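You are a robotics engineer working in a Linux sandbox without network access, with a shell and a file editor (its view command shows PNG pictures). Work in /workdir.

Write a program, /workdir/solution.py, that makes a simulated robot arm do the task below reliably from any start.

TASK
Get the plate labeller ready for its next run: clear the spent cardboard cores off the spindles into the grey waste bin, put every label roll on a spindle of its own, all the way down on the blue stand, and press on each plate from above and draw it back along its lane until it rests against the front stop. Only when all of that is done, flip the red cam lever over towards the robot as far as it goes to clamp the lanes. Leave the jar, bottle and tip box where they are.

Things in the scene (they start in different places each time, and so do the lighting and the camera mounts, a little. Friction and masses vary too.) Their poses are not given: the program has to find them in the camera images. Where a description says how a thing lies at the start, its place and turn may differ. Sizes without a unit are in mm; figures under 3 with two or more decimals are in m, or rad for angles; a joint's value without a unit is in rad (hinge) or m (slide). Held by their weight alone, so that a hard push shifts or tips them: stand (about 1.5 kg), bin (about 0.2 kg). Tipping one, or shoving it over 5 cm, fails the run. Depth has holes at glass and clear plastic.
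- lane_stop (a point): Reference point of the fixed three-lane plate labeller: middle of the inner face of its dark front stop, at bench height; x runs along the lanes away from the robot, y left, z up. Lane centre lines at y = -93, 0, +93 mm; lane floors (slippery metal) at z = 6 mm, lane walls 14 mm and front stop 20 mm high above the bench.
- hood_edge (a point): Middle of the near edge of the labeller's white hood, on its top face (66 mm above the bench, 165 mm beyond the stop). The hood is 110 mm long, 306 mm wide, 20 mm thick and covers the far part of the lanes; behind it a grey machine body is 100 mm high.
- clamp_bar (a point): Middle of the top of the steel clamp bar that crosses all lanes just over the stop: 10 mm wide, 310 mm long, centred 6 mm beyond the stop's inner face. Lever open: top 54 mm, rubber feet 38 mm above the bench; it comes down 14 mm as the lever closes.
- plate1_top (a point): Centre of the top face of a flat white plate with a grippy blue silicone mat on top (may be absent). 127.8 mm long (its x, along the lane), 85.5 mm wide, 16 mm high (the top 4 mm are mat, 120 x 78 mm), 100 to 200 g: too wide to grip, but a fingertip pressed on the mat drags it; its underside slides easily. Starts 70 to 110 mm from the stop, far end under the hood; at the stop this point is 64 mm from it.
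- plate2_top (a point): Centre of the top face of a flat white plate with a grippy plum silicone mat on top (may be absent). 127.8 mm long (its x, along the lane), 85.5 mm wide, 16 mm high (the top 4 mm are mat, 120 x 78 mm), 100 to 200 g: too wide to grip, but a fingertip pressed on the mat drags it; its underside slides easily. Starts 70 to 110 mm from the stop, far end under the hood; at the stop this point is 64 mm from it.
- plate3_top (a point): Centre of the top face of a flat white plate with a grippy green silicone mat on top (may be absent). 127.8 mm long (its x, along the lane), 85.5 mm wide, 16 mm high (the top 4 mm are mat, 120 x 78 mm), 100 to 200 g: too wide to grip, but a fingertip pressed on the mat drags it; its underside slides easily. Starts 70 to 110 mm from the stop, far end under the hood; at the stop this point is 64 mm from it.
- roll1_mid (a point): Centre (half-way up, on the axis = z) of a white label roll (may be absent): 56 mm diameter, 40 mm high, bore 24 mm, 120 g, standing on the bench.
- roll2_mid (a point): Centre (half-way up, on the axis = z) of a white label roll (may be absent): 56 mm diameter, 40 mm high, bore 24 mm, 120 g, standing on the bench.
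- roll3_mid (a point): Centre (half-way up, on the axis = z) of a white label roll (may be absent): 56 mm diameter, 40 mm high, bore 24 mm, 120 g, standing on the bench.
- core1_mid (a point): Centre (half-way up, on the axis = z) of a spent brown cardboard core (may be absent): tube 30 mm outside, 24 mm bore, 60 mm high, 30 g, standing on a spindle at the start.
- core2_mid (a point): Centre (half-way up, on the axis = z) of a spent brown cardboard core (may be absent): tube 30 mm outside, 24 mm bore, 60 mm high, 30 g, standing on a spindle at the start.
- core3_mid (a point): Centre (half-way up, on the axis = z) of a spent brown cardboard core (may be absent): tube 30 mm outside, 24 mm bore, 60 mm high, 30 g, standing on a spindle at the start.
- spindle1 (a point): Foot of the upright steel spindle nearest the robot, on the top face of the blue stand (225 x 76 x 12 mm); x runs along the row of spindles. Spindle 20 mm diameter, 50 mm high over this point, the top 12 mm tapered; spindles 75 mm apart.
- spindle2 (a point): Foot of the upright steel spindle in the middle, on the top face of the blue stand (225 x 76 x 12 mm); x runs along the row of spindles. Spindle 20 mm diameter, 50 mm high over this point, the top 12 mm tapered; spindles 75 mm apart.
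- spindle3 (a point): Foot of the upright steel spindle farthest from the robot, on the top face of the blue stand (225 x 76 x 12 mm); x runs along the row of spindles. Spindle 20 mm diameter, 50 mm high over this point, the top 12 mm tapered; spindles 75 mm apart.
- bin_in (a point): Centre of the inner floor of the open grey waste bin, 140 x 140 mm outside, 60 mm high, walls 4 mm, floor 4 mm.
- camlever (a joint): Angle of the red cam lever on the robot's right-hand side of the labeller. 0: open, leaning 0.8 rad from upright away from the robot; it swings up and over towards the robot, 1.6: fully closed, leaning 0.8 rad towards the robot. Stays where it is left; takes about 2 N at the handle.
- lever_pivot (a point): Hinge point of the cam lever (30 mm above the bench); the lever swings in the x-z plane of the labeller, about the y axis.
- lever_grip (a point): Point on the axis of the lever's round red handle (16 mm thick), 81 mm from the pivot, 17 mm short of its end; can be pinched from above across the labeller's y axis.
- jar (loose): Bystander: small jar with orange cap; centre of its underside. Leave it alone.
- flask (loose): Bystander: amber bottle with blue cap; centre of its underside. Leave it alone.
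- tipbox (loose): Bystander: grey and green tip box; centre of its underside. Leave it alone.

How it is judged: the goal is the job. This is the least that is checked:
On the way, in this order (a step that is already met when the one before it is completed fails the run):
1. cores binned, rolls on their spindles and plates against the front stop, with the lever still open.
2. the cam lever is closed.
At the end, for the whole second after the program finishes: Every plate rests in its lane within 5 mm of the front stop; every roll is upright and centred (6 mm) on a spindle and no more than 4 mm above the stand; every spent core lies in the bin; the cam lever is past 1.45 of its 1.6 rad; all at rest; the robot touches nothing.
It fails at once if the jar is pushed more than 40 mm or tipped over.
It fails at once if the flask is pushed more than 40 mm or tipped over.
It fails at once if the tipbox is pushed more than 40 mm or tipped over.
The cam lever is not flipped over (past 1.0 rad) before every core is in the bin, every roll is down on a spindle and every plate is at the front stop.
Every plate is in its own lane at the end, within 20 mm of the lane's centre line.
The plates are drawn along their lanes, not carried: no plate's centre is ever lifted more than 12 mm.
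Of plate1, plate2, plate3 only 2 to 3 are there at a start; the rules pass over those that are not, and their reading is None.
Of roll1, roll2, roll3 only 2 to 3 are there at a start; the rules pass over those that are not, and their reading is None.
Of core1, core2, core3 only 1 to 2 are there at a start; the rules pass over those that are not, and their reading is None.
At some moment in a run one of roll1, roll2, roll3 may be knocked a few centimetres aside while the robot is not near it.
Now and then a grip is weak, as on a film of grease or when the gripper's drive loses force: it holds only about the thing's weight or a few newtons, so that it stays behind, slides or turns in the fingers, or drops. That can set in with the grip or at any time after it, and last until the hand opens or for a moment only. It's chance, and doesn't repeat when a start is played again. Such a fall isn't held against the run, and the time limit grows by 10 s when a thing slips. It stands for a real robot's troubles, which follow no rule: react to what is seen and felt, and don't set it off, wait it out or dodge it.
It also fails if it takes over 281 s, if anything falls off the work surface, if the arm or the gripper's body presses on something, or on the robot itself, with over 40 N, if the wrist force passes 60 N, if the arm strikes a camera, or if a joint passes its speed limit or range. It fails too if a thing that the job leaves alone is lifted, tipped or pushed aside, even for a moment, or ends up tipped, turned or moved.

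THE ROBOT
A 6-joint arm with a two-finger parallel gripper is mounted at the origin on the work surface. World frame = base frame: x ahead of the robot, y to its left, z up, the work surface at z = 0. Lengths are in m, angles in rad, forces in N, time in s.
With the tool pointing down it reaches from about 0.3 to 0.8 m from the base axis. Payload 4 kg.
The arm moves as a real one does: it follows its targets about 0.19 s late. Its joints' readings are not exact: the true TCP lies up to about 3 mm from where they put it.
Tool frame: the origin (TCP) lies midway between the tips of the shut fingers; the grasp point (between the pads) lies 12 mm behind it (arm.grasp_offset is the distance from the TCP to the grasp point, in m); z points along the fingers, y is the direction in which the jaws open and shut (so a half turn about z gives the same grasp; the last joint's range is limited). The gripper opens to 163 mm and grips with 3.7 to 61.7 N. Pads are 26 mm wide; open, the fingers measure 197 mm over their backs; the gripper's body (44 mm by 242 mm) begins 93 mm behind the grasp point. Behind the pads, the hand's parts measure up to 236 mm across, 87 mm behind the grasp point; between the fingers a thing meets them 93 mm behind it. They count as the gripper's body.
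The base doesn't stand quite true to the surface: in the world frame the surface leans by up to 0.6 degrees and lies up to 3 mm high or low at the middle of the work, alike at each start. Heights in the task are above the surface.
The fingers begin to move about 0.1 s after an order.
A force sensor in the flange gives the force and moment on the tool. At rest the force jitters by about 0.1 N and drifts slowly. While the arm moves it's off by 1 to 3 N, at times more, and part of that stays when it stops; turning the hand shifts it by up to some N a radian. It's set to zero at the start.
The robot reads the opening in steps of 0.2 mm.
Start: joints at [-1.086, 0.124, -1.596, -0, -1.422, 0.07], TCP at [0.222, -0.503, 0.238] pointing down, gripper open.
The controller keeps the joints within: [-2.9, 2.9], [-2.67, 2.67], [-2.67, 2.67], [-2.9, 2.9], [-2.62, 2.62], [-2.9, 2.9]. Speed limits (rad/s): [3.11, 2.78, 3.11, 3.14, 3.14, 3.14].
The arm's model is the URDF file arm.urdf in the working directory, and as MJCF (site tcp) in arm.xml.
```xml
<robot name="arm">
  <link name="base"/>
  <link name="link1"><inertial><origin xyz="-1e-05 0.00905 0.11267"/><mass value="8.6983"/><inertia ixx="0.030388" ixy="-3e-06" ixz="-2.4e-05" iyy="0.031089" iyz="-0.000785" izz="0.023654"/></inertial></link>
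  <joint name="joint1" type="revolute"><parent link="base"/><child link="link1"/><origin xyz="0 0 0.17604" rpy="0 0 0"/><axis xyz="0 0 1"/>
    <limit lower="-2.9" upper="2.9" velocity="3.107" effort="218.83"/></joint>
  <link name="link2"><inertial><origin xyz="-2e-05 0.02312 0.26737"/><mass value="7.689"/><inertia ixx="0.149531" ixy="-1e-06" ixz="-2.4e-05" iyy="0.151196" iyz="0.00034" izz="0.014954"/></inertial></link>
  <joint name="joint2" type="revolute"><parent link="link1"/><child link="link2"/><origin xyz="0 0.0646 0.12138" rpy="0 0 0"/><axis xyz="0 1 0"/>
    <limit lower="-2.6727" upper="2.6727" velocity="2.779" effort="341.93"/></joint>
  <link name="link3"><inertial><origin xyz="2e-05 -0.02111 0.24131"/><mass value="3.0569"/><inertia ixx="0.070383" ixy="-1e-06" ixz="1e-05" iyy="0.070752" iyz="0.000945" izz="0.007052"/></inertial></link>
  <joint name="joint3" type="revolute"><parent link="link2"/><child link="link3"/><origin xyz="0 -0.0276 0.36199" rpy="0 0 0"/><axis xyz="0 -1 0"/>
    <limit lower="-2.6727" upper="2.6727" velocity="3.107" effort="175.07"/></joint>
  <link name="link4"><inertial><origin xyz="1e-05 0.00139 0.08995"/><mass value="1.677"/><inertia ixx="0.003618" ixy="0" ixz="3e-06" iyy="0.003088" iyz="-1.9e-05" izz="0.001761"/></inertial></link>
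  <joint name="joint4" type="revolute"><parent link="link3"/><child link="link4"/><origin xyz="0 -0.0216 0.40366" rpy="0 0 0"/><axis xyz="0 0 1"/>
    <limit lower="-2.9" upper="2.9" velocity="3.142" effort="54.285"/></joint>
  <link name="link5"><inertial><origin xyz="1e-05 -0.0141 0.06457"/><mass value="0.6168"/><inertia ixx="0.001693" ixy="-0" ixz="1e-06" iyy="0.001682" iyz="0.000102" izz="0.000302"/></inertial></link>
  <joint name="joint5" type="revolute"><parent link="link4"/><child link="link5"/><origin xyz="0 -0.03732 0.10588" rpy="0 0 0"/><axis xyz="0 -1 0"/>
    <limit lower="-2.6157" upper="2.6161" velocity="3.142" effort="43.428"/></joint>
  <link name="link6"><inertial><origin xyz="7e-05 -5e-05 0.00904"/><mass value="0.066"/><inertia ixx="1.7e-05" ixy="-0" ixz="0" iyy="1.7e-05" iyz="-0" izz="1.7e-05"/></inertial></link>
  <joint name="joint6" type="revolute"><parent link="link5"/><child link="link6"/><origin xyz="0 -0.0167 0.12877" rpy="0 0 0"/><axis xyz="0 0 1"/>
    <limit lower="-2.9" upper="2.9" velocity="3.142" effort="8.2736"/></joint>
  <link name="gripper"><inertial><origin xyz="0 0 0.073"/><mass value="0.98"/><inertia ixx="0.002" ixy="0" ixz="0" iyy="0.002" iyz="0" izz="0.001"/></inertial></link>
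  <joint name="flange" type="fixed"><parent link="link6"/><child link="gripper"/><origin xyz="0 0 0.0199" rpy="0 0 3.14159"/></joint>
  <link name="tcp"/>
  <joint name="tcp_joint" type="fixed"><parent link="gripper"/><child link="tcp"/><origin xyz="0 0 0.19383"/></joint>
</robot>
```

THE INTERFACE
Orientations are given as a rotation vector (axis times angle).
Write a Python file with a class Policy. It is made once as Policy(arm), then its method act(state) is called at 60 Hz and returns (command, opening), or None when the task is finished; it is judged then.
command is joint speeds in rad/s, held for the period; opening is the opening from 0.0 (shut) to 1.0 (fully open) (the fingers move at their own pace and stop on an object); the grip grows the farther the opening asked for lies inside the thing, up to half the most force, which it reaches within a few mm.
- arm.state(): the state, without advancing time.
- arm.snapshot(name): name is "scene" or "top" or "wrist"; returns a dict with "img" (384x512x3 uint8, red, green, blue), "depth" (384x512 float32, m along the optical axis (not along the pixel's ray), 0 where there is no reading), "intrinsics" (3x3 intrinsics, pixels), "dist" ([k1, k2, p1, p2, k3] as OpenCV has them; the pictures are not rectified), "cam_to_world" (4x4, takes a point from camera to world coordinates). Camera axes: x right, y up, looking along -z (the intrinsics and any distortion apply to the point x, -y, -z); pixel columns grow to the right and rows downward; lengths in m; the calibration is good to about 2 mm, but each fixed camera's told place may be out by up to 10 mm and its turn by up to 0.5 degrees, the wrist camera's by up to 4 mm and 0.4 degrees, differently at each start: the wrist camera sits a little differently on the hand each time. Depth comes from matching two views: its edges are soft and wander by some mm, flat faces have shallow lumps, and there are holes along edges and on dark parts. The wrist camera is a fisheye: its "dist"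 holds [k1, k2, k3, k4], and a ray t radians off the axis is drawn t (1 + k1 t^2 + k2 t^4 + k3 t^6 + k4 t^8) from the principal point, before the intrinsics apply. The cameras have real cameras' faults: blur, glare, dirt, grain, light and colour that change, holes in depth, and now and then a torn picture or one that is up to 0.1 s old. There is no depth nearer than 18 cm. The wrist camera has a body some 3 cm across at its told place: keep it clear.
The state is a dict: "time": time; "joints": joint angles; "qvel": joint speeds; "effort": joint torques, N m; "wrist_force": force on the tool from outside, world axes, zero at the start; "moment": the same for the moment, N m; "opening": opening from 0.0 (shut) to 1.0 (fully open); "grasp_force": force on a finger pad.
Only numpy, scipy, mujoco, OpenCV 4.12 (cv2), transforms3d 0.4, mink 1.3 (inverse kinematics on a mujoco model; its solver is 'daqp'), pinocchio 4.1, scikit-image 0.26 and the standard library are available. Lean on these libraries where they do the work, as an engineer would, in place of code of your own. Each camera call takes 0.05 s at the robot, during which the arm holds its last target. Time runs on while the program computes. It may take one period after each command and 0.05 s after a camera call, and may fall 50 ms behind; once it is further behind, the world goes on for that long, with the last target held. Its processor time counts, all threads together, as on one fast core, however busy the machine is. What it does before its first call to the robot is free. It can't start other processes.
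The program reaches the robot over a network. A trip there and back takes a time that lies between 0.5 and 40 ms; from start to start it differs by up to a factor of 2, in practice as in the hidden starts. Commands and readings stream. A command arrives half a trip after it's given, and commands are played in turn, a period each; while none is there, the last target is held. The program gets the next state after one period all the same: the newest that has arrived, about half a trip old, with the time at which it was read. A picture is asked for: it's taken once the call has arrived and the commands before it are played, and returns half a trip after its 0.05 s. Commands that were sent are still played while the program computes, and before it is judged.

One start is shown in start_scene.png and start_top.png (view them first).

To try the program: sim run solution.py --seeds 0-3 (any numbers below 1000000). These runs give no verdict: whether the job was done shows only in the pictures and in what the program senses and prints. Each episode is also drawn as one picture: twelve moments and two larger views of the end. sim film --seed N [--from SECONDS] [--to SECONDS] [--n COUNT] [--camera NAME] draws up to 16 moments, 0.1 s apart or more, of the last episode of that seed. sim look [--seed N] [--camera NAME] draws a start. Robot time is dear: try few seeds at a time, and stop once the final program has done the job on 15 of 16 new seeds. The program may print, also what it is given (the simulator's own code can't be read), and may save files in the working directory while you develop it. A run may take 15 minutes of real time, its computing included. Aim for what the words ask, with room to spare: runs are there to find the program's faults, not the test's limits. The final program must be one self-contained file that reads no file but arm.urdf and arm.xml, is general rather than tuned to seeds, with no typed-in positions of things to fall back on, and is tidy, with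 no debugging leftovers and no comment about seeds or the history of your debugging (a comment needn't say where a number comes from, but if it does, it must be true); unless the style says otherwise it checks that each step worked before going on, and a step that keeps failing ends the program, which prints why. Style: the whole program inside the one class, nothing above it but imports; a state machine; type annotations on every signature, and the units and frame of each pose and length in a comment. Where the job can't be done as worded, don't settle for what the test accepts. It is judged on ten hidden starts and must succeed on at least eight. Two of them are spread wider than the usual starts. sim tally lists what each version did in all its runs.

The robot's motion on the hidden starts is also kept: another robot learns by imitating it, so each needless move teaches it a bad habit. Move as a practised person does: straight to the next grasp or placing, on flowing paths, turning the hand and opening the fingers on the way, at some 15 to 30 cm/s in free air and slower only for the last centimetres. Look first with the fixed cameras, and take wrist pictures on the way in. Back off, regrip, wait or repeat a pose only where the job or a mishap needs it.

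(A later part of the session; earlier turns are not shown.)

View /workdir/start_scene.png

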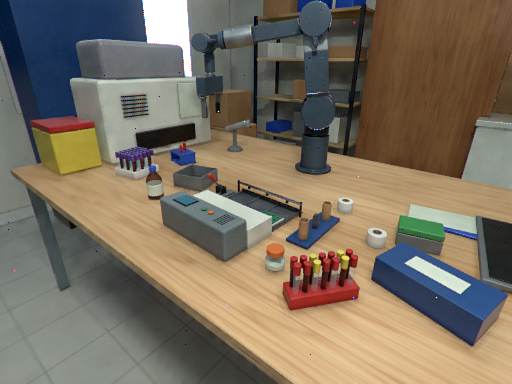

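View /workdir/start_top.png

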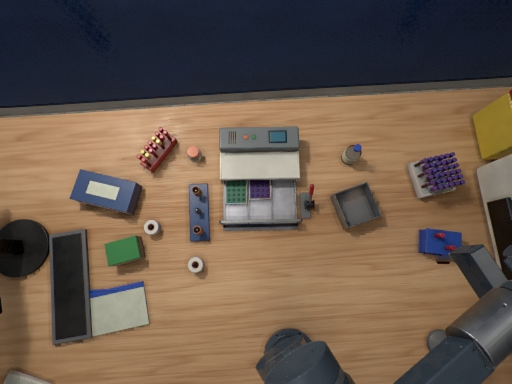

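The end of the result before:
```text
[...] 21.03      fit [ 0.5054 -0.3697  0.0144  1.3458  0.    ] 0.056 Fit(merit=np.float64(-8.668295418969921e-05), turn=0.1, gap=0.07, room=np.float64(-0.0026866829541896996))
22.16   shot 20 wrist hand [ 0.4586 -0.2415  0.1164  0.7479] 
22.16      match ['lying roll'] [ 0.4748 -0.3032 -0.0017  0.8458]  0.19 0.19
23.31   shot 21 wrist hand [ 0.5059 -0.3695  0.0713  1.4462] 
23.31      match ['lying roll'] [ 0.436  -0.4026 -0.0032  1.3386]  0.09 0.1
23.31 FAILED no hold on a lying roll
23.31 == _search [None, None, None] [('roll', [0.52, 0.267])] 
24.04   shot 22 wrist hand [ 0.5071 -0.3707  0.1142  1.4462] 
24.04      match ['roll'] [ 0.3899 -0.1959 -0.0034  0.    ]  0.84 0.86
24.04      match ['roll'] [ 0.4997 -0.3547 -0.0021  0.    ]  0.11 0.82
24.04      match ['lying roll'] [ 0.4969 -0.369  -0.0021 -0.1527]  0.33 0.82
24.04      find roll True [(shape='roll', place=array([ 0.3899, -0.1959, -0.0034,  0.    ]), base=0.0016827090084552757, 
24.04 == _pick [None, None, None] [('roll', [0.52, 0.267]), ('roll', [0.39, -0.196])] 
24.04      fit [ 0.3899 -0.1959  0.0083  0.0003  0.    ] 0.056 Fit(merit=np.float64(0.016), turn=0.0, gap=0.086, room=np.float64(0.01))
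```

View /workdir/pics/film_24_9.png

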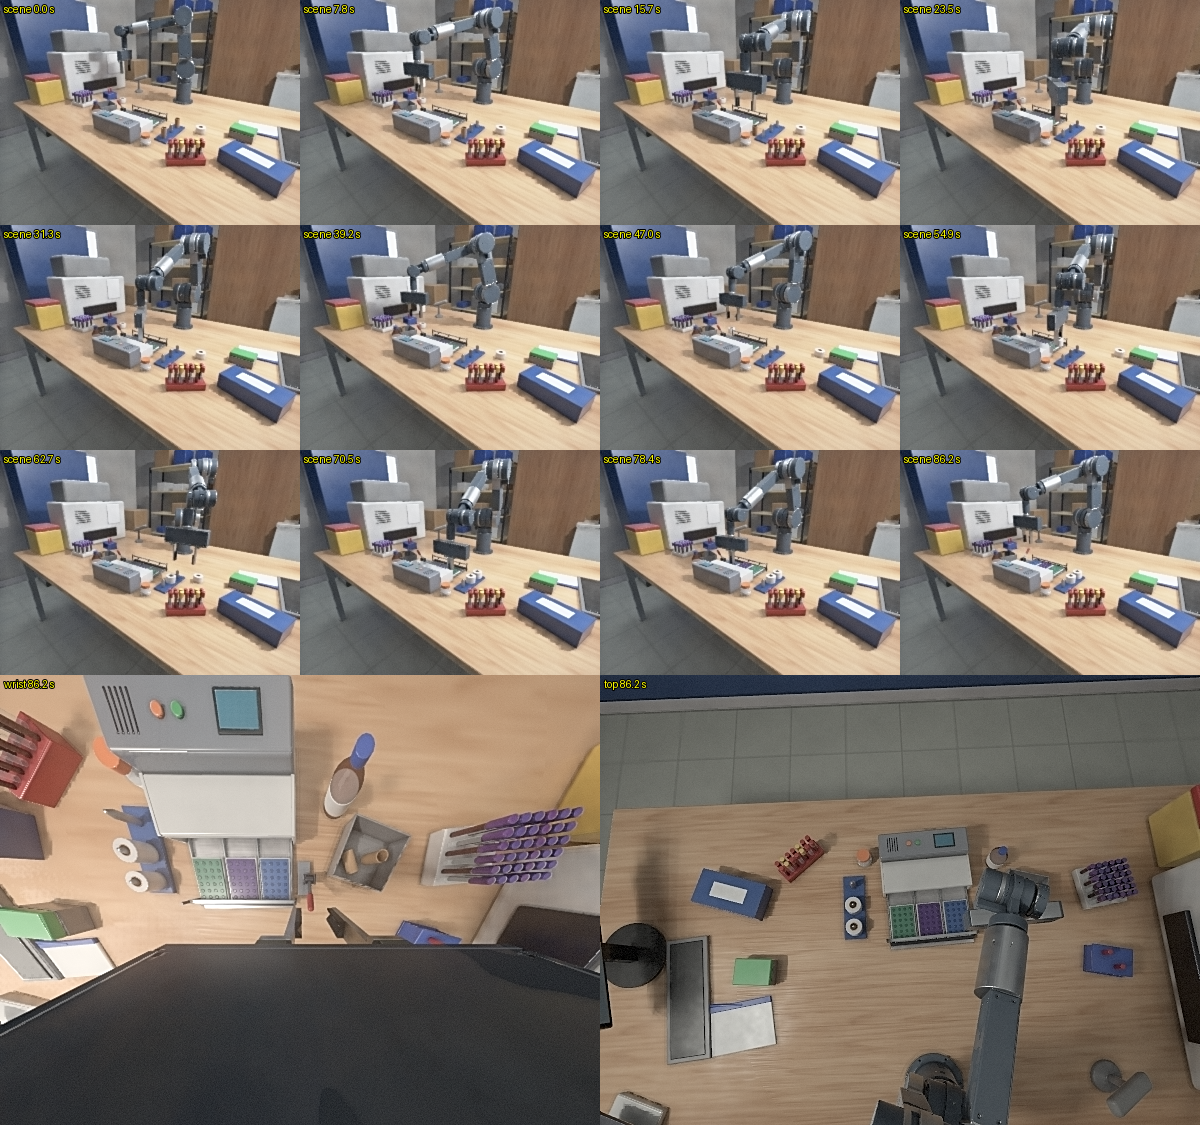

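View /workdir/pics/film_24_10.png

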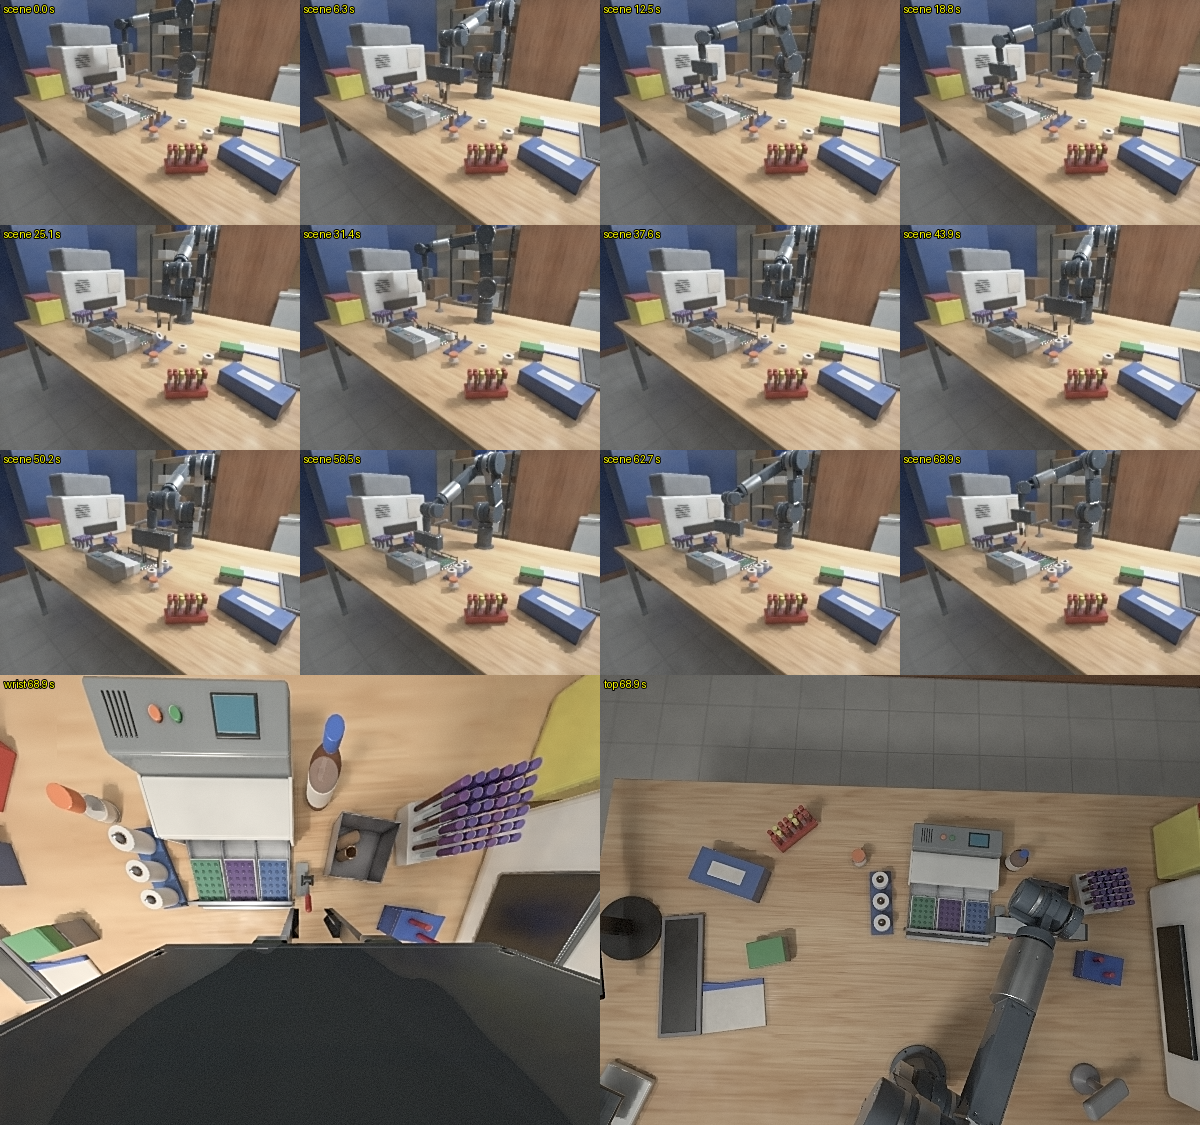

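```bash
cd /workdir; python - <<'E'
import sys; sys.path.insert(0,'dev'); from ed import Ed
e=Ed()
e.rep('''        base: float = 0.0  # m, height of what it stands on
''','''        base: float = 0.0  # m, height of its lowest point
        lean: float = 0.0  # rad by which a roll's or core's axis leans from upright towards its own x
''')
e.between('''        "lying roll": (Layer''','''    SURE =''','''    }
    TUBES = {"roll": (ROLL_WIDTH, ROLL_HEIGHT), "core": (CORE_WIDTH, CORE_HEIGHT)}  # outer diameter and length
    BORE = 0.024
    GRIP_BELOW = {"roll": 0.010, "core": 0.004}  # TCP below the middle of the thing
''')
e.rep('''grip, turn = self.GRIP_HEIGHT["core"], 0.0''','''grip, turn = self.CORE_HEIGHT / 2 - self.GRIP_BELOW["core"], 0.0''')
e.rep("self._fit_hand(aim(), self.CORE_WIDTH + 0.004, 0.5)","self._fit_hand(aim(), self.CORE_WIDTH + 0.004, self.SLIGHT_TURNS)")
e.rep("self._fit_hand(seat, self.ROLL_WIDTH, 0.5)","self._fit_hand(seat, self.ROLL_WIDTH, self.SLIGHT_TURNS)")
e.rep("    PRESS = 14.0","    SLIGHT_TURNS, ANY_TURNS = np.linspace(-0.6, 0.6, 9), np.linspace(-np.pi / 2, np.pi / 2, 21)  # rad\n    PRESS = 14.0")
e.rep("BODY_BACK, BODY_HALF_X, BODY_HALF_Y = 0.098,","BODY_BACK, BODY_HALF_X, BODY_HALF_Y = 0.104,")
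e.between('''    def _pick(self''','''        def cramped()''','''    def _pick(self) -> State:
        """Picks up the nearest loose thing, cores before rolls."""
        due = [thing for thing in self.loose if thing.shape == "core"] or self.loose
        thing = due[int(np.argmin([np.linalg.norm(thing.place[:2] - self.lead[:2]) for thing in due]))]
        width, length = self.TUBES[thing.shape]
        turn, planned, tight, sighted = 0.0, np.full(4, np.inf), False, False

        def aim() -> np.ndarray:
            nonlocal turn, width, planned, tight
            self._face(thing, self.stand.place[3])
            height = thing.base + self._half_height(thing.shape, thing.lean) - self.GRIP_BELOW[thing.shape]
            if np.any(np.abs(thing.place - planned) > (0.008, 0.008, 0.008, 0.2)):
                planned, width = thing.place.copy(), self.TUBES[thing.shape][0]
                pose = self._at(thing, 0, 0, height)
                fit = self._fit_hand(pose, width, np.zeros(1) if thing.lean else self.ANY_TURNS)
                if thing.shape == "core" and abs(thing.lean) > 1.3 and fit.room < 0.004:  # try it by its ends
                    by_ends = self._fit_hand(pose, length, -np.sign(thing.place[3:]) * np.pi / 2)
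                    fit, width = max((fit, width), (by_ends, length))
                turn, tight = fit.turn, fit.room < 0.002
                self._open(fit.gap)
            return self._at(thing, 0, 0, height, turn)

        def look() -> bool:
            nonlocal sighted
            shot = self._shoot("wrist")
            if thing.shape == "roll" and not thing.lean:
                sighted |= self._see(shot, thing, 0.035 if sighted else 0.08)
            else:
                sighted |= self._see_fallen(shot, thing)
            return sighted or np.linalg.norm(self.hand[:2] - thing.place[:2]) > 0.04

''')
e.rep('''            self.missing = kind
''','''            self.missing = thing.shape
''')
e.rep('''return "bin core" if kind == "core" else "set down" if lying else "mount roll"''','''return "bin core" if thing.shape == "core" else "set down" if thing.lean else "mount roll"''')
e.rep("self.held.shape.split()[-1]","self.held.shape")
e.rep('''any("core" in thing.shape for''','''any(thing.shape == "core" for''')
e.between('''        """Stands a roll that sits''','''        if not (arrived and''','''        """Stands a roll that sits askew in the hand on the bench, tilted far enough back to tip upright."""
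        left = float(np.clip(self.held.lean, -0.5, 0.5))  # rad of its lean that the roll is let go with
        tilt = left - self.held.lean
        spot = self._free_spot(0.16 if tilt else 0.08)
        yaw = np.arctan2(spot[1], spot[0]) - np.sign(tilt) * np.pi / 2 if tilt else self.lead[3]  # hand leans sideways
        height = self._half_height("roll", left) - self.GRIP_BELOW["roll"] * np.cos(tilt) + 0.003
        pose = np.array([*spot, self.stand.place[2] + height, yaw, tilt])
        arrived = yield from self._travel(np.array([*spot, pose[2] + 0.08, yaw, 0.0]))
        arrived = arrived and (yield from self._move(pose + [0, 0, 0.035, 0, 0], self.NEAR))
''')
e.between('''    def _search(self''','''    def _draw_plate''','''    def _search(self) -> State:
        """Finds a roll or core that is unaccounted for: from here, over each new hump, then with the arm aside."""
        self._open(max(self.gap, self._width() + 0.020))
        yield from self._move(self._raised(max(0.115 - self.lead[2], 0.0)), self.NEAR)
        self._open(max(self.gap, 0.10))
        vantage = here = np.array([*self.lead[:4], 0.0])
        radius = np.linalg.norm(here[:2])
        spare = [np.array([*(here[:2] * max(radius - 0.12, 0.32) / radius), 0.2, self.stand.place[3], 0.0]), self.home]
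        visited: list[np.ndarray] = []  # world x, y
        while True:
            yield from self._travel(vantage)
            yield from self._settle()
            humps = self._find_missing()
            if humps is None:
                self.missing = None
                return "choose"
            humps = [hump for hump in humps if all(np.linalg.norm(hump - spot) > 0.04 for spot in visited)]
            if humps and len(visited) < self.TRIES:
                visited.append(humps[int(np.argmin([np.linalg.norm(hump - here[:2]) for hump in humps]))])
                vantage = np.array([*(visited[-1] - (0.025, 0.0)), 0.14, 0.0, 0.0])  # the hump just clear of the fingers
            elif spare:
                vantage = spare.pop(0)
            else:
                raise self.GiveUp(f"a {self.missing} is nowhere to be seen")

''')
e.between('''        turn = self._fit_hand(self._at(self.labeller''','''        farthest, nearest''','''        turn = self._fit_hand(self._at(self.labeller, self.HOOD_X - 0.02, lane, self.PLATE_TOP), 0.0,
                              np.array([0.0, -0.15, 0.15, np.pi / 2]), sweep=0.115).turn
        room = self.FINGER_HALF_WIDTH * np.cos(turn) + self.FINGER_THICK * abs(np.sin(turn)) + 0.004  # m, TCP to bar or hood
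''')
e.between('''    def _fit_hand(''','''            turned = pose''','''    def _fit_hand(self, pose: np.ndarray, width: float, turns: np.ndarray, sweep: float = 0.0) -> Fit:
        """The least of the turns (rad) from a hand pose, and an opening, that leave room around a thing this wide (m).

        With no width, only the hand's body is minded, all along a stroke of `sweep` (m) back from the pose.
        """
        height = pose[2] - self.stand.place[2]
        things = self._obstacles(max(height - 0.002, 0.009))
        distance = np.linalg.norm(things[:, :2] - pose[:2], axis=1)
        low = things[(distance < 0.1) & (distance > 0.022), :2] if width else np.zeros((0, 2))
        tall = things[(distance < 0.16 + sweep) & (things[:, 2] > height + self.BODY_BACK - 0.008), :2]
        tall = np.vstack([tall + back * self._axes(pose[3])[:, 0] for back in np.arange(0, sweep + 0.01, 0.02)])
        fits = []
        for turn in turns:
''')
e.between('''    def _scenery(self''','''    def _obstacles''','''    def _scenery(self) -> np.ndarray:
        """The height map (m) with what it is too coarse for, and the rolls and cores where they are now."""
        rods = [(self._at(self.labeller, 0.006, -0.155), self._at(self.labeller, 0.006, 0.155), 0.003, 0.054)]
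        corners = [self._at(self.bin, 0.068 * x, 0.068 * y) for x, y in ((-1, -1), (-1, 1), (1, 1), (1, -1))]
        rods += [(corners[i - 1], corners[i], 0.003, 0.060) for i in range(4)]
        for arm in (0.03, 0.05, 0.07, 0.09):  # m along the lever
            spot = self._at(self.lever, arm * np.sin(self.lean))
            rods.append((spot, spot, 0.010, self.PIVOT_HEIGHT + arm * np.cos(self.lean) + self.HANDLE_WIDTH / 2))
        for x, content in zip(self.SPINDLES, self.spindles):
            spot, radius = self._at(self.stand, x), self.TUBES[content][0] / 2 if content else 0.010
            rods.append((spot, spot, radius, self.SPINDLE_TOP + 0.010 * (content == "core")))
        rods += [(thing.place, thing.place, 0.030, thing.base + 2 * self._half_height(thing.shape, thing.lean))
                 for thing in self.loose]
        heights = np.zeros_like(self.relief)
        for start, end, radius, top in sorted(rods, key=itemgetter(3)):
            ends = (np.array([start[:2], end[:2]]) - self.MAP_ORIGIN - self.top_fix) / self.MAP_CELL
            cv2.line(heights, *ends[:, ::-1].astype(int).tolist(), float(top), round(2 * radius / self.MAP_CELL))
        return np.maximum(heights, self.relief)

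''')
e.rep("from typing","from operator import itemgetter\nfrom typing")
e.rep('''    def _map_points(self''','''    def _half_height(self, shape: str, lean: float) -> float:
        """Half the height (m) of a roll or core with this lean (rad)."""
        width, length = self.TUBES[shape]
        return float(length * abs(np.cos(lean)) + width * abs(np.sin(lean))) / 2

    def _face(self, thing: Thing, yaw: float) -> None:
        """Of the frames that describe a roll or core, takes the one whose yaw is nearest to this one (rad)."""
        nearest = yaw + self._wrap(thing.place[3] - yaw, np.pi) if thing.lean else yaw
        thing.lean *= np.sign(np.cos(nearest - thing.place[3]))
        thing.place[3] = nearest

    def _map_points(self''')
e.between('''        self.relief = self._height_map(shot, 0.2)''','''        for thing in self.loose:
            distance''','''        self.relief = self._height_map(shot, 0.2)
        hidden = cv2.morphologyEx((self.relief < 0).view(np.uint8), cv2.MORPH_OPEN, np.ones((11, 11)))
        glass = cv2.dilate((self.relief > 0.122).view(np.uint8), np.ones((9, 9)))  # gives no depth, under a tall cap
        self.relief = np.maximum(self.relief, np.float32(0.1) * (hidden | glass))
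        cells = self._map_points()
''')
e.rep('''"""Height (m) in each cell of the map; what is above `highest` (m), such as the arm, is left out."""''','''"""Height (m) in each cell of the map, -1 if unseen; what is above `highest` (m), the arm, is left out."""''')
e.rep("heights = np.zeros(self.MAP_SIZE, np.float32)","heights = np.full(self.MAP_SIZE, -1, np.float32)")
e.rep("shot.height[known][inside])","shot.height[known][inside].clip(0))")
e.rep('''known = [thing for thing in self.loose if thing.shape == "roll"]''','''known = [thing for thing in self.loose if thing.shape == "roll"]''')
e.between('''    def _find_missing(''','''    def _over_stand''','''    def _find_missing(self) -> Optional[list[np.ndarray]]:
        """Looks for the lost roll or core; returns None if it is found, else the world x, y (m) of the new humps."""
        def count() -> int:
            return self.spindles.count(self.missing) + sum(thing.shape == self.missing for thing in self.loose)

        before, spots = count(), []
        for camera, frames in (("wrist", 1), ("top", 3)):
            shot = self._shoot(camera, frames)
            (self._see_stand if camera == "wrist" else self._see_rolls)(shot)
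            if count() > before:
                return None
            cells = self._map_points()
            growth = self._height_map(shot, 0.15) - cv2.dilate(self._scenery(), np.ones((3, 3)))
            grown = (growth > 0.009) & (np.abs(np.linalg.norm(cells, axis=2) - 0.53) < 0.29)
            if self.missing == "core":
                in_bin = np.all(np.abs(self._local(self.bin.place, cells)) < 0.070, axis=2)
                volume = np.pi / 4 * self.CORE_WIDTH ** 2 * self.CORE_HEIGHT
                if growth[grown & in_bin].sum() * self.MAP_CELL ** 2 > (self.binned + 0.6) * volume:
                    self.binned += 1
                    return None
                grown &= ~in_bin
            labels = label(cv2.morphologyEx(grown.view(np.uint8), cv2.MORPH_OPEN, np.ones((2, 2))))[0]
            humps = [cells[labels == i].mean(0) for i, size in enumerate(np.bincount(labels.ravel())) if 12 < size < 250]
            for hump in humps if camera == "wrist" else ():
                thing = self.Thing(self.missing, np.array([*hump, 0.0, 0.0]))
                if self._see_fallen(shot, thing):
                    self.loose.append(thing)
                    return None
            spots += humps
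        return spots

    def _see_fallen(self, shot: Shot, thing: Thing) -> bool:
        """Fits a roll's or core's tube, at any lean, to what stands out of the scenery near it in a wrist picture."""
        width, length = self.TUBES[thing.shape]
        near = cv2.inRange(shot.points, (*(thing.place[:2] - 0.06), -0.05), (*(thing.place[:2] + 0.06), 0.15)) > 0
        points = np.c_[shot.points[near][:, :2], shot.height[near]]  # world x and y, and height
        cells = ((points[:, :2] - self.MAP_ORIGIN - self.top_fix) / self.MAP_CELL).astype(int)
        cells = tuple(cells.clip(0, np.subtract(self.MAP_SIZE, 1)).T)
        fresh = points[:, 2] > cv2.dilate(self._scenery(), np.ones((3, 3)))[cells] + 0.007
        fresh &= np.linalg.norm(points[:, :2] - thing.place[:2], axis=1) < 0.045
        if np.count_nonzero(fresh) < 60 or (thing.shape == "roll" and not self._is_white(shot, shot.raw["img"][near][fresh])):
            return False
        own = points[fresh][::1 + np.count_nonzero(fresh) // 200]

        def distances(tube: np.ndarray, of: np.ndarray = own) -> np.ndarray:
            """Signed distances (m) from a tube: its middle (m), then its lean towards x and y (rad)."""
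            lean = np.hypot(*tube[3:])
            offsets = of - tube[:3]
            along = offsets @ np.append(np.sinc(lean / np.pi) * tube[3:], np.cos(lean))
            radial = np.sqrt(((offsets ** 2).sum(1) - along ** 2).clip(0))
            x, y = np.abs(radial - (width + self.BORE) / 4) - (width - self.BORE) / 4, np.abs(along) - length / 2
            return np.hypot(x.clip(0), y.clip(0)) + np.maximum(x, y).clip(None, 0)

        eye, behind = shot.pose[:3, 3], points[~fresh]
        leans = [(0.0, 0.0)] + [(lean * np.cos(yaw), lean * np.sin(yaw)) for lean, step in ((0.6, 2), (1.57, 1))
                                for yaw in np.arange(4) * step * np.pi / 4]
        best, found = 0.7, None
        for lean in leans:
            height = np.percentile(own[:, 2], 95) - self._half_height(thing.shape, np.hypot(*lean))
            tube = least_squares(distances, [*np.median(own[:, :2], axis=0), height, *lean], loss="cauchy",
                                 f_scale=0.0015, x_scale=(1, 1, 1, 30, 30), max_nfev=15, ftol=1e-3).x
            low = behind[behind[:, 2] < tube[2] - 0.008]
            sight_lines = eye + (low - eye) * ((tube[2] - eye[2]) / (low[:, 2:] - eye[2]))
            seen_through = np.count_nonzero(distances(tube, sight_lines) < 0.0) / np.count_nonzero(fresh)
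            score = np.mean(np.clip(2.0 - np.abs(distances(tube)) / 0.002, 0, 1)) - seen_through
            if score > best and tube[2] > self._half_height(thing.shape, np.hypot(*tube[3:])) - 0.005:
                best, found = score, tube
        if found is None:
            return False
        lean = self._wrap(np.hypot(*found[3:]), np.pi)
        thing.lean = lean if abs(lean) > 0.12 else 0.0
        thing.base = max(found[2] - self._half_height(thing.shape, thing.lean), 0.0)
        thing.place = np.array([*found[:2], shot.bench @ (*found[:2], 1), np.arctan2(found[4], found[3])])
        return True

''')
e.rep("from scipy.optimize","from scipy.ndimage import label\nfrom scipy.optimize")
e.between('''            if self._is_white(shot, place''','''    def _around''','''            near = cv2.inRange(shot.points, (*(place[:2] - 0.026), -1.0), (*(place[:2] + 0.026), 1.0)) > 0
            colours = shot.raw["img"][near & (np.abs(shot.height - self.ROLL_HEIGHT) < 0.012)]
            if self._is_white(shot, colours) and not self._over_stand(place):
                rolls.append(self.Thing("roll", place))
        return rolls

    @staticmethod
    def _is_white(shot: Shot, colours: np.ndarray) -> bool:
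        """Whether pixels of a picture are as pale and as bright as a roll's."""
        bench = shot.raw["img"][::4, ::4][np.abs(shot.height[::4, ::4]) < 0.004]
        if min(len(colours), len(bench)) == 0:
            return False
        colour = np.percentile(colours, 70, axis=0)
        return bool(colour.min() > max(0.7 * colour.max(), 0.7 * np.median(bench.min(1))))

''')
e.rep('''turns = {"roll": 0.0, "core": 0.0, "labeller": 0.03, "stand": 0.04, "bin": 0.08}.get(thing.shape, 0.5)''','''turns = {"roll": 0.0, "labeller": 0.03, "stand": 0.04, "bin": 0.08}[thing.shape]''')
e.save()
e=Ed('dev/wrap.py')
e.between("    def _find_missing","    def _fit_hand",'''    def _find_missing(self):
        r=super()._find_missing(); self.note('     find',self.missing,r); self.dump(False); return r
    def _see_fallen(self,shot,t):
        b=t.place.copy(); r=super()._see_fallen(shot,t); self.note('     fallen',r,t.shape,b[:2],t.place,'lean %.2f base %.3f'%(t.lean,t.base)); return r
''')
e.rep("def _fit_hand(self,*a):\n        r=super()._fit_hand(*a); self.note('     fit',a[0],a[1],r); return r","def _fit_hand(self,*a,**k):\n        r=super()._fit_hand(*a,**k); self.note('     fit',a[0],a[1],np.array(r)); return r")
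e.save()
E
cat > dev/a.py <<'E'
from off import *
import re
tiles=[]
cases=[('r3603686',[6,11,14]),('r3602256',[13,18,25,29]),('r4254423',[24,27]),('r4417571',[18,22])]
cases=[(f,[int(m) for m in re.findall(r'== _search.*\n.*shot (\d+) wrist',open(f'data/{f}.txt').read())]) for f,_ in cases]
for f,ids in cases:
    d=load(f'data/{f}.pkl'); txt=open(f'data/{f}.txt').read()
    for i in ids:
        p=Policy(Arm()); p._read_scene(replay(p,d['shots'][1])); p.top_fix=d['top_fix']; p.top_fixed=True
        for k,v in d['things'].items(): getattr(p,k).place=v.copy()
        m=re.search(r'FAILED (.*)\n.*== _search (\[.*?\]) (\[.*\]) \{.*\n.*shot %d wrist'%i,txt)
        p.missing=m[1].split()[-1]; p.spindles=eval(m[2]); p.loose=[Policy.Thing('roll',np.array([*xy,0,0])) for _,xy in eval(m[3])]; n=len(p.loose); p.binned=5
        sh=replay(p,d['shots'][i]); cnt=[0]
        def sh_(c,fr=1):
            if c=='top': raise StopIteration
            return sh
        p._shoot=sh_; t=time.process_time()
        try: r=p._find_missing()
        except StopIteration: r='no'
        th=p.loose[-1] if len(p.loose)>n else None
        print(f,i,p.missing,r,p.spindles,th and (th.place,round(th.lean,2),round(th.base,4)),round(time.process_time()-t,2))
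        im=cv2.resize(sh.raw['img'][110:250,170:340,::-1],None,fx=2.2,fy=2.2).copy()
        if th:
            w,l=p.TUBES[th.shape]; ax=np.array([np.sin(th.lean)*np.cos(th.place[3]),np.sin(th.lean)*np.sin(th.place[3]),np.cos(th.lean)]); c=th.place[:3]+[0,0,th.base+p._half_height(th.shape,th.lean)]
            u=np.array([-np.sin(th.place[3]),np.cos(th.place[3]),0]); v=np.cross(ax,u); a=np.linspace(0,6.3,30)[:,None]
            for sg in(-1,1): cv2.polylines(im,[((project(sh.raw,c+sg*l/2*ax+w/2*(np.cos(a)*u+np.sin(a)*v))-(170,110)+0.5)*2.2).astype(np.int32)],True,(0,255,0))
        cv2.putText(im,f'{f} {i} {p.missing}',(3,12),0,0.45,(0,0,255)); tiles.append(im)
while len(tiles)%5: tiles.append(tiles[0]*0)
cv2.imwrite('pics/a.png',np.vstack([np.hstack(tiles[i:i+5]) for i in range(0,len(tiles),5)]))
E
python dev/a.py
```

View /workdir/pics/a.png

```text
r3603686 6 core None [None, None, 'core'] (array([ 0.4886, -0.1065,  0.0002,  1.5278]), 0.0, np.float64(0.0097)) 0.3
r3603686 11 core no [None, None, 'core'] None 0.07
r3603686 14 core no [None, None, 'core'] None 0.09
r3603686 22 core no [None, None, 'core'] None 0.09
r3603686 27 core None [None, None, None] (array([ 0.4196, -0.0077,  0.0009,  1.4619]), np.float64(1.57), 0.0) 0.28
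r3603686 38 roll None [None, None, None] (array([ 0.407 , -0.2888, -0.0003,  0.6192]), 0.0, 0.0) 0.28
r3603686 42 roll None [None, None, None] (array([ 0.4195, -0.0966,  0.0005, -0.94  ]), 0.0, np.float64(0.0001)) 0.26
r3603686 47 roll None [None, None, None] (array([ 0.4385,  0.1716,  0.0024, -2.3066]), 0.0, np.float64(0.0002)) 0.26
r3602256 13 core None [None, None, None] (array([ 0.6569,  0.18  ,  0.0042, -3.0574]), 0.0, np.float64(0.0102)) 0.25
r3602256 18 core None [None, None, None] (array([ 0.6535,  0.1829,  0.0045, -1.7716]), 0.0, np.float64(0.0001)) 0.3
r3602256 25 core None [None, None, None] (array([ 0.5948,  0.0099,  0.0024, -2.6805]), np.float64(1.18), np.float64(0.012)) 0.27
r3602256 29 core None [None, None, None] (array([0.5601, 0.0092, 0.003 , 0.4222]), np.float64(-1.54), np.float64(0.0208)) 0.32
r3602256 39 roll None [None, None, None] (array([ 0.4152, -0.2512,  0.0007, -2.6615]), 0.0, 0.0) 0.33
r3602256 43 roll None [None, None, None] (array([ 0.4143, -0.2477,  0.0006, -1.8862]), 0.0, 0.0) 0.26
r3602256 48 roll None [None, None, None] (array([0.5861, 0.1544, 0.0043, 0.443 ]), 0.0, np.float64(0.0004)) 0.28
r3602256 58 roll None [None, 'roll', None] (array([ 0.4612,  0.3508,  0.0041, -2.751 ]), 0.0, 0.0) 0.3
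r3602256 63 roll None ['roll', 'roll', None] None 0.04
r4254423 6 core None [None, None, 'core'] (array([ 0.5774, -0.1929, -0.0024,  1.6104]), np.float64(-1.57), np.float64(0.0225)) 0.16
r4254423 11 core no [None, None, 'core'] None 0.04
r4254423 24 roll None [None, None, None] (array([ 0.5171,  0.0323, -0.0014, -1.6133]), np.float64(0.31), np.float64(0.0066)) 0.13
r4254423 27 roll None [None, None, None] (array([ 0.5178,  0.0319, -0.0013, -1.6142]), np.float64(0.32), np.float64(0.0061)) 0.14
r4254423 38 roll None ['roll', None, None] None 0.04
r4417571 7 core None [None, 'core', None] (array([ 0.5051, -0.2817, -0.0021,  1.4944]), np.float64(-1.51), 0.0) 0.16
r4417571 18 roll no [None, None, None] None 0.27
r4417571 22 roll None [None, None, None] (array([ 0.3893, -0.1939, -0.0033, -2.2298]), 0.0, 0.0) 0.14
r4417571 28 roll None ['roll', None, None] None 0.04
```

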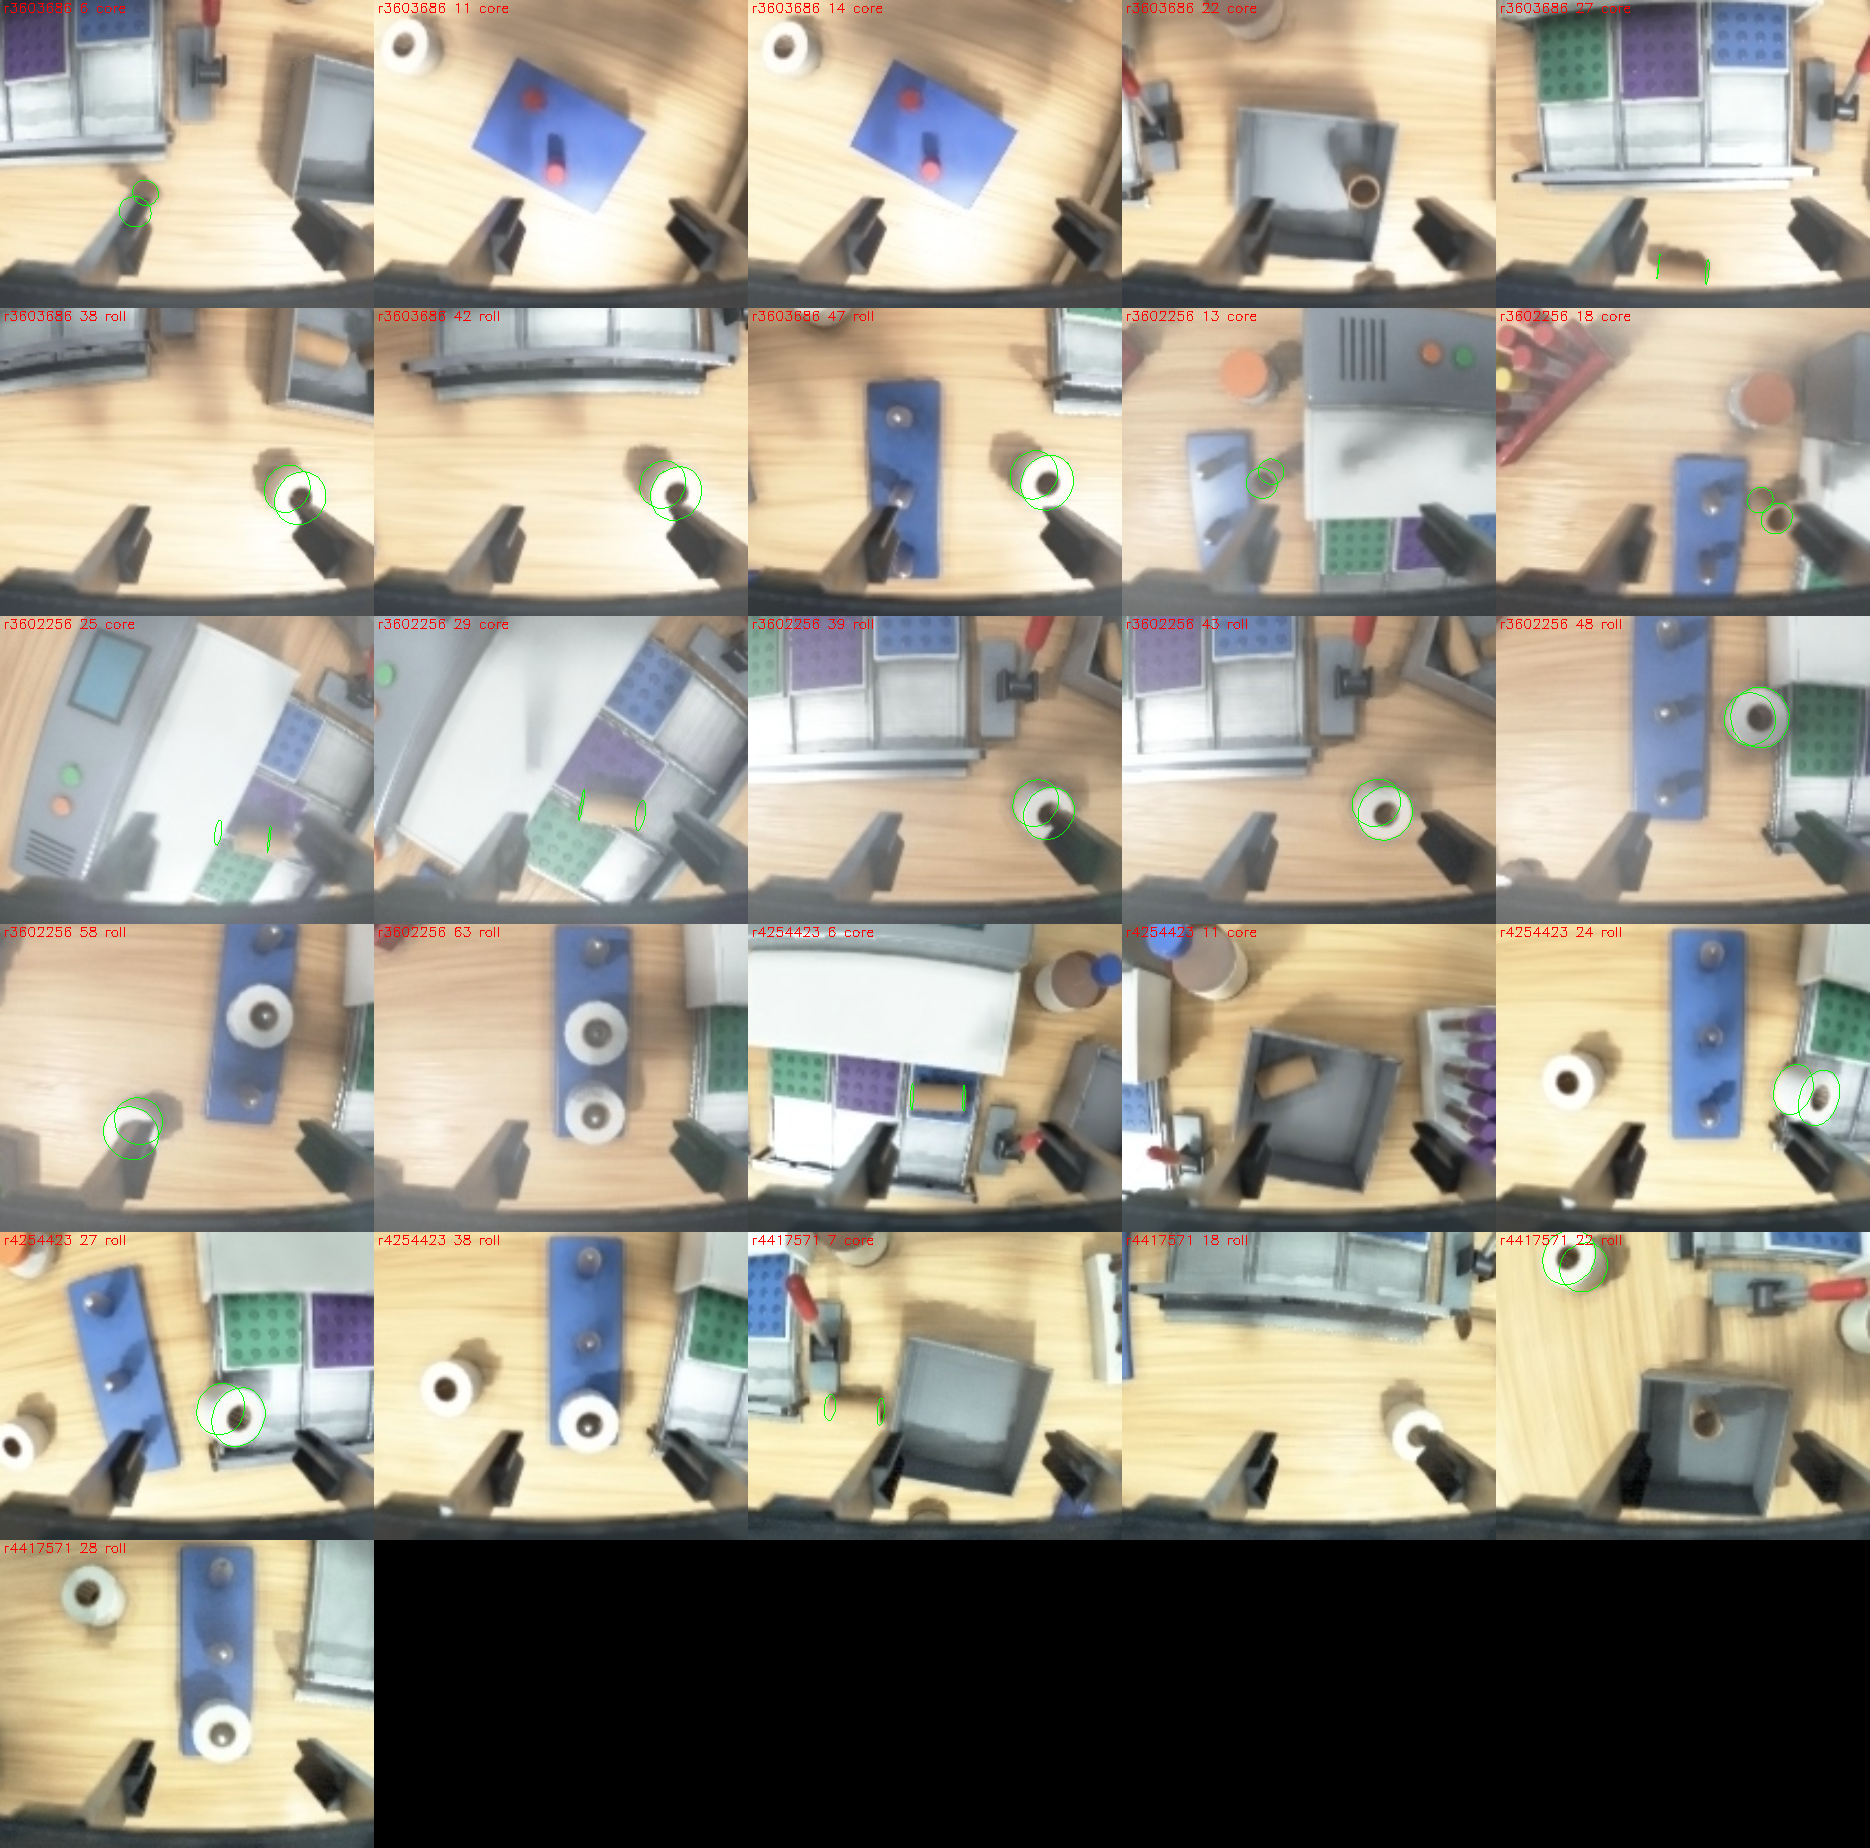

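```bash
cd /workdir; python - <<'E'
import sys; sys.path.insert(0,'dev'); from ed import Ed
e=Ed()
e.rep("np.zeros(1) if thing.lean else self.ANY_TURNS","np.zeros(1) if abs(thing.lean) > self.RIGHTING else self.ANY_TURNS")
e.rep("np.pi) if thing.lean else yaw\n","np.pi) if abs(thing.lean) > self.RIGHTING else yaw\n")
e.rep("thing.lean *= np.sign(np.cos(nearest - thing.place[3]))","thing.lean *= np.copysign(1.0, np.cos(nearest - thing.place[3]))")
e.rep("np.clip(self.held.lean, -0.5, 0.5)","np.clip(self.held.lean, -self.RIGHTING, self.RIGHTING)")
e.rep("    BORE = 0.024\n","    BORE = 0.024\n    RIGHTING = 0.5  # rad of lean from which a roll surely falls back upright\n")
e.between('''        leans = [(0.0, 0.0)]''','''        best, found = 0.7''','''        leans = [(thing.lean, thing.place[3]), (0.0, 0.0)]  # first guesses: lean and its direction, rad
        leans += [(lean, quarter * turn / 4) for lean, turn in ((np.pi / 2, np.pi), (0.6, 2 * np.pi)) for quarter in range(4)]
''')
e.rep('''        for lean in leans:
            height = np.percentile(own[:, 2], 95) - self._half_height(thing.shape, np.hypot(*lean))
            tube = least_squares(distances, [*np.median(own[:, :2], axis=0), height, *lean], loss="cauchy",
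                                 f_scale=0.0015, x_scale=(1, 1, 1, 30, 30), max_nfev=15, ftol=1e-3).x
''','''        for lean, yaw in leans:
            height = np.percentile(own[:, 2], 95) - self._half_height(thing.shape, lean)
            guess = [*np.median(own[:, :2], axis=0), height, *(lean * self._axes(yaw)[:, 0])]
            tube = least_squares(distances, guess, loss="cauchy", f_scale=0.0015, x_scale=(1, 1, 1, 30, 30),
                                 max_nfev=15, ftol=1e-3).x
''')
e.rep('''                best, found = score, tube
''','''                best, found = score, tube
            if best > 0.93:
                break
''')
e.save()
E
python dev/a.py | cut -c1-200 | grep array; cat > dev/exp2.py <<'E'
import sys; sys.path.insert(0,'/workdir/dev')
import wrap, numpy as np
class Policy(wrap.Policy):
    """Test only: lays the first roll on its side, misses the spindle with the second, draws plates turned."""
    n=0
    def _mount_roll(self):
        self.n+=1
        if self.n==1:
            self.held.lean=1.8; yield from (); return 'set down'
        if self.n==3:
            self.stand.place[1]+=0.013; self.stand.spread[:]=1e-6; f=self._see_stand; self._see_stand=lambda s:None
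            r=yield from super()._mount_roll(); del self._see_stand; return r
        return (yield from super()._mount_roll())
    def _fit_hand(self,pose,width,turns,sweep=0.0):
        return super()._fit_hand(pose,width,turns[-1:] if sweep else turns,sweep)
E
mkdir -p old; mv data/r* old/; sim run dev/exp2.py --seeds 12-13
```

```text
r3603686 6 core None [None, None, 'core'] (array([ 0.4886, -0.1065,  0.0002,  1.5278]), 0.0, np.float64(0.0097)) 0.29
r3603686 27 core None [None, None, None] (array([ 0.4177, -0.0087,  0.0009,  1.4309]), np.float64(-1.55), np.float64(0.0014)) 0.08
r3603686 38 roll None [None, None, None] (array([ 0.407 , -0.2888, -0.0003,  0.6192]), 0.0, 0.0) 0.13
r3603686 42 roll None [None, None, None] (array([ 0.4195, -0.0966,  0.0005, -0.9331]), 0.0, np.float64(0.0001)) 0.18
r3603686 47 roll None [None, None, None] (array([ 0.4386,  0.1717,  0.0024, -3.0122]), 0.0, np.float64(0.0002)) 0.12
r3602256 13 core None [None, None, None] (array([0.6559, 0.1797, 0.0042, 0.134 ]), 0.0, np.float64(0.0008)) 0.12
r3602256 18 core None [None, None, None] (array([ 0.6535,  0.1829,  0.0045, -1.7716]), 0.0, np.float64(0.0001)) 0.12
r3602256 25 core None [None, None, None] (array([ 0.5948,  0.0099,  0.0024, -2.6805]), np.float64(1.18), np.float64(0.012)) 0.32
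r3602256 29 core None [None, None, None] (array([0.5601, 0.0092, 0.003 , 0.4222]), np.float64(-1.54), np.float64(0.0208)) 0.14
r3602256 39 roll None [None, None, None] (array([ 0.4152, -0.2512,  0.0007, -2.6615]), 0.0, 0.0) 0.31
r3602256 43 roll None [None, None, None] (array([ 0.4143, -0.2477,  0.0006, -1.8237]), 0.0, 0.0) 0.1
r3602256 48 roll None [None, None, None] (array([0.5862, 0.1544, 0.0043, 0.4345]), 0.0, np.float64(0.0004)) 0.11
r3602256 58 roll None [None, 'roll', None] (array([ 0.4612,  0.3508,  0.0041, -2.751 ]), 0.0, 0.0) 0.21
r4254423 6 core None [None, None, 'core'] (array([ 0.5775, -0.1929, -0.0024,  1.5826]), np.float64(-1.56), np.float64(0.0221)) 0.18
r4254423 24 roll None [None, None, None] (array([ 0.5171,  0.0323, -0.0014, -1.6133]), np.float64(0.31), np.float64(0.0066)) 0.25
r4254423 27 roll None [None, None, None] (array([ 0.5178,  0.0319, -0.0013, -1.6142]), np.float64(0.32), np.float64(0.0061)) 0.11
r4417571 7 core None [None, 'core', None] (array([ 0.5052, -0.2844, -0.0021,  1.5021]), np.float64(-1.51), 0.0) 0.13
r4417571 18 roll None [None, None, None] (array([ 0.3878, -0.1963, -0.0014, -1.9165]), 0.0, 0.0) 0.32
r4417571 22 roll None [None, None, None] (array([ 0.3893, -0.1939, -0.0033, -2.2298]), 0.0, 0.0) 0.05
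seed 12: ran (92.99 s, 0.73 s of it while the program computed)
  peaks (forces smoothed over 0.04 s; joint_speed as a share of its limit): {'wrist_N': 27.07, 'joint_speed': 0.52}
  printed:
    data/r7190159
    48.5 s: the roll caught on its spindle
    data/r7190159 lean -0.805 ['roll', 'roll', 'roll'] 2 plates left {}
seed 13: ran (94.53 s, 0.57 s of it while the program computed)
  peaks (forces smoothed over 0.04 s; joint_speed as a share of its limit): {'wrist_N': 38.01, 'joint_speed': 0.49}
  printed:
    data/r6679944
    37.4 s: the roll caught on its spindle
    45.8 s: the roll caught on its spindle
    54.1 s: the roll caught on its spindle
    data/r6679944 lean -0.803 ['roll', 'roll', 'roll'] 1 plates left {}
seed 12 drawn, picture: /workdir/pics/film_26_12.png
seed 13 drawn, picture: /workdir/pics/film_26_13.png
2 run
```

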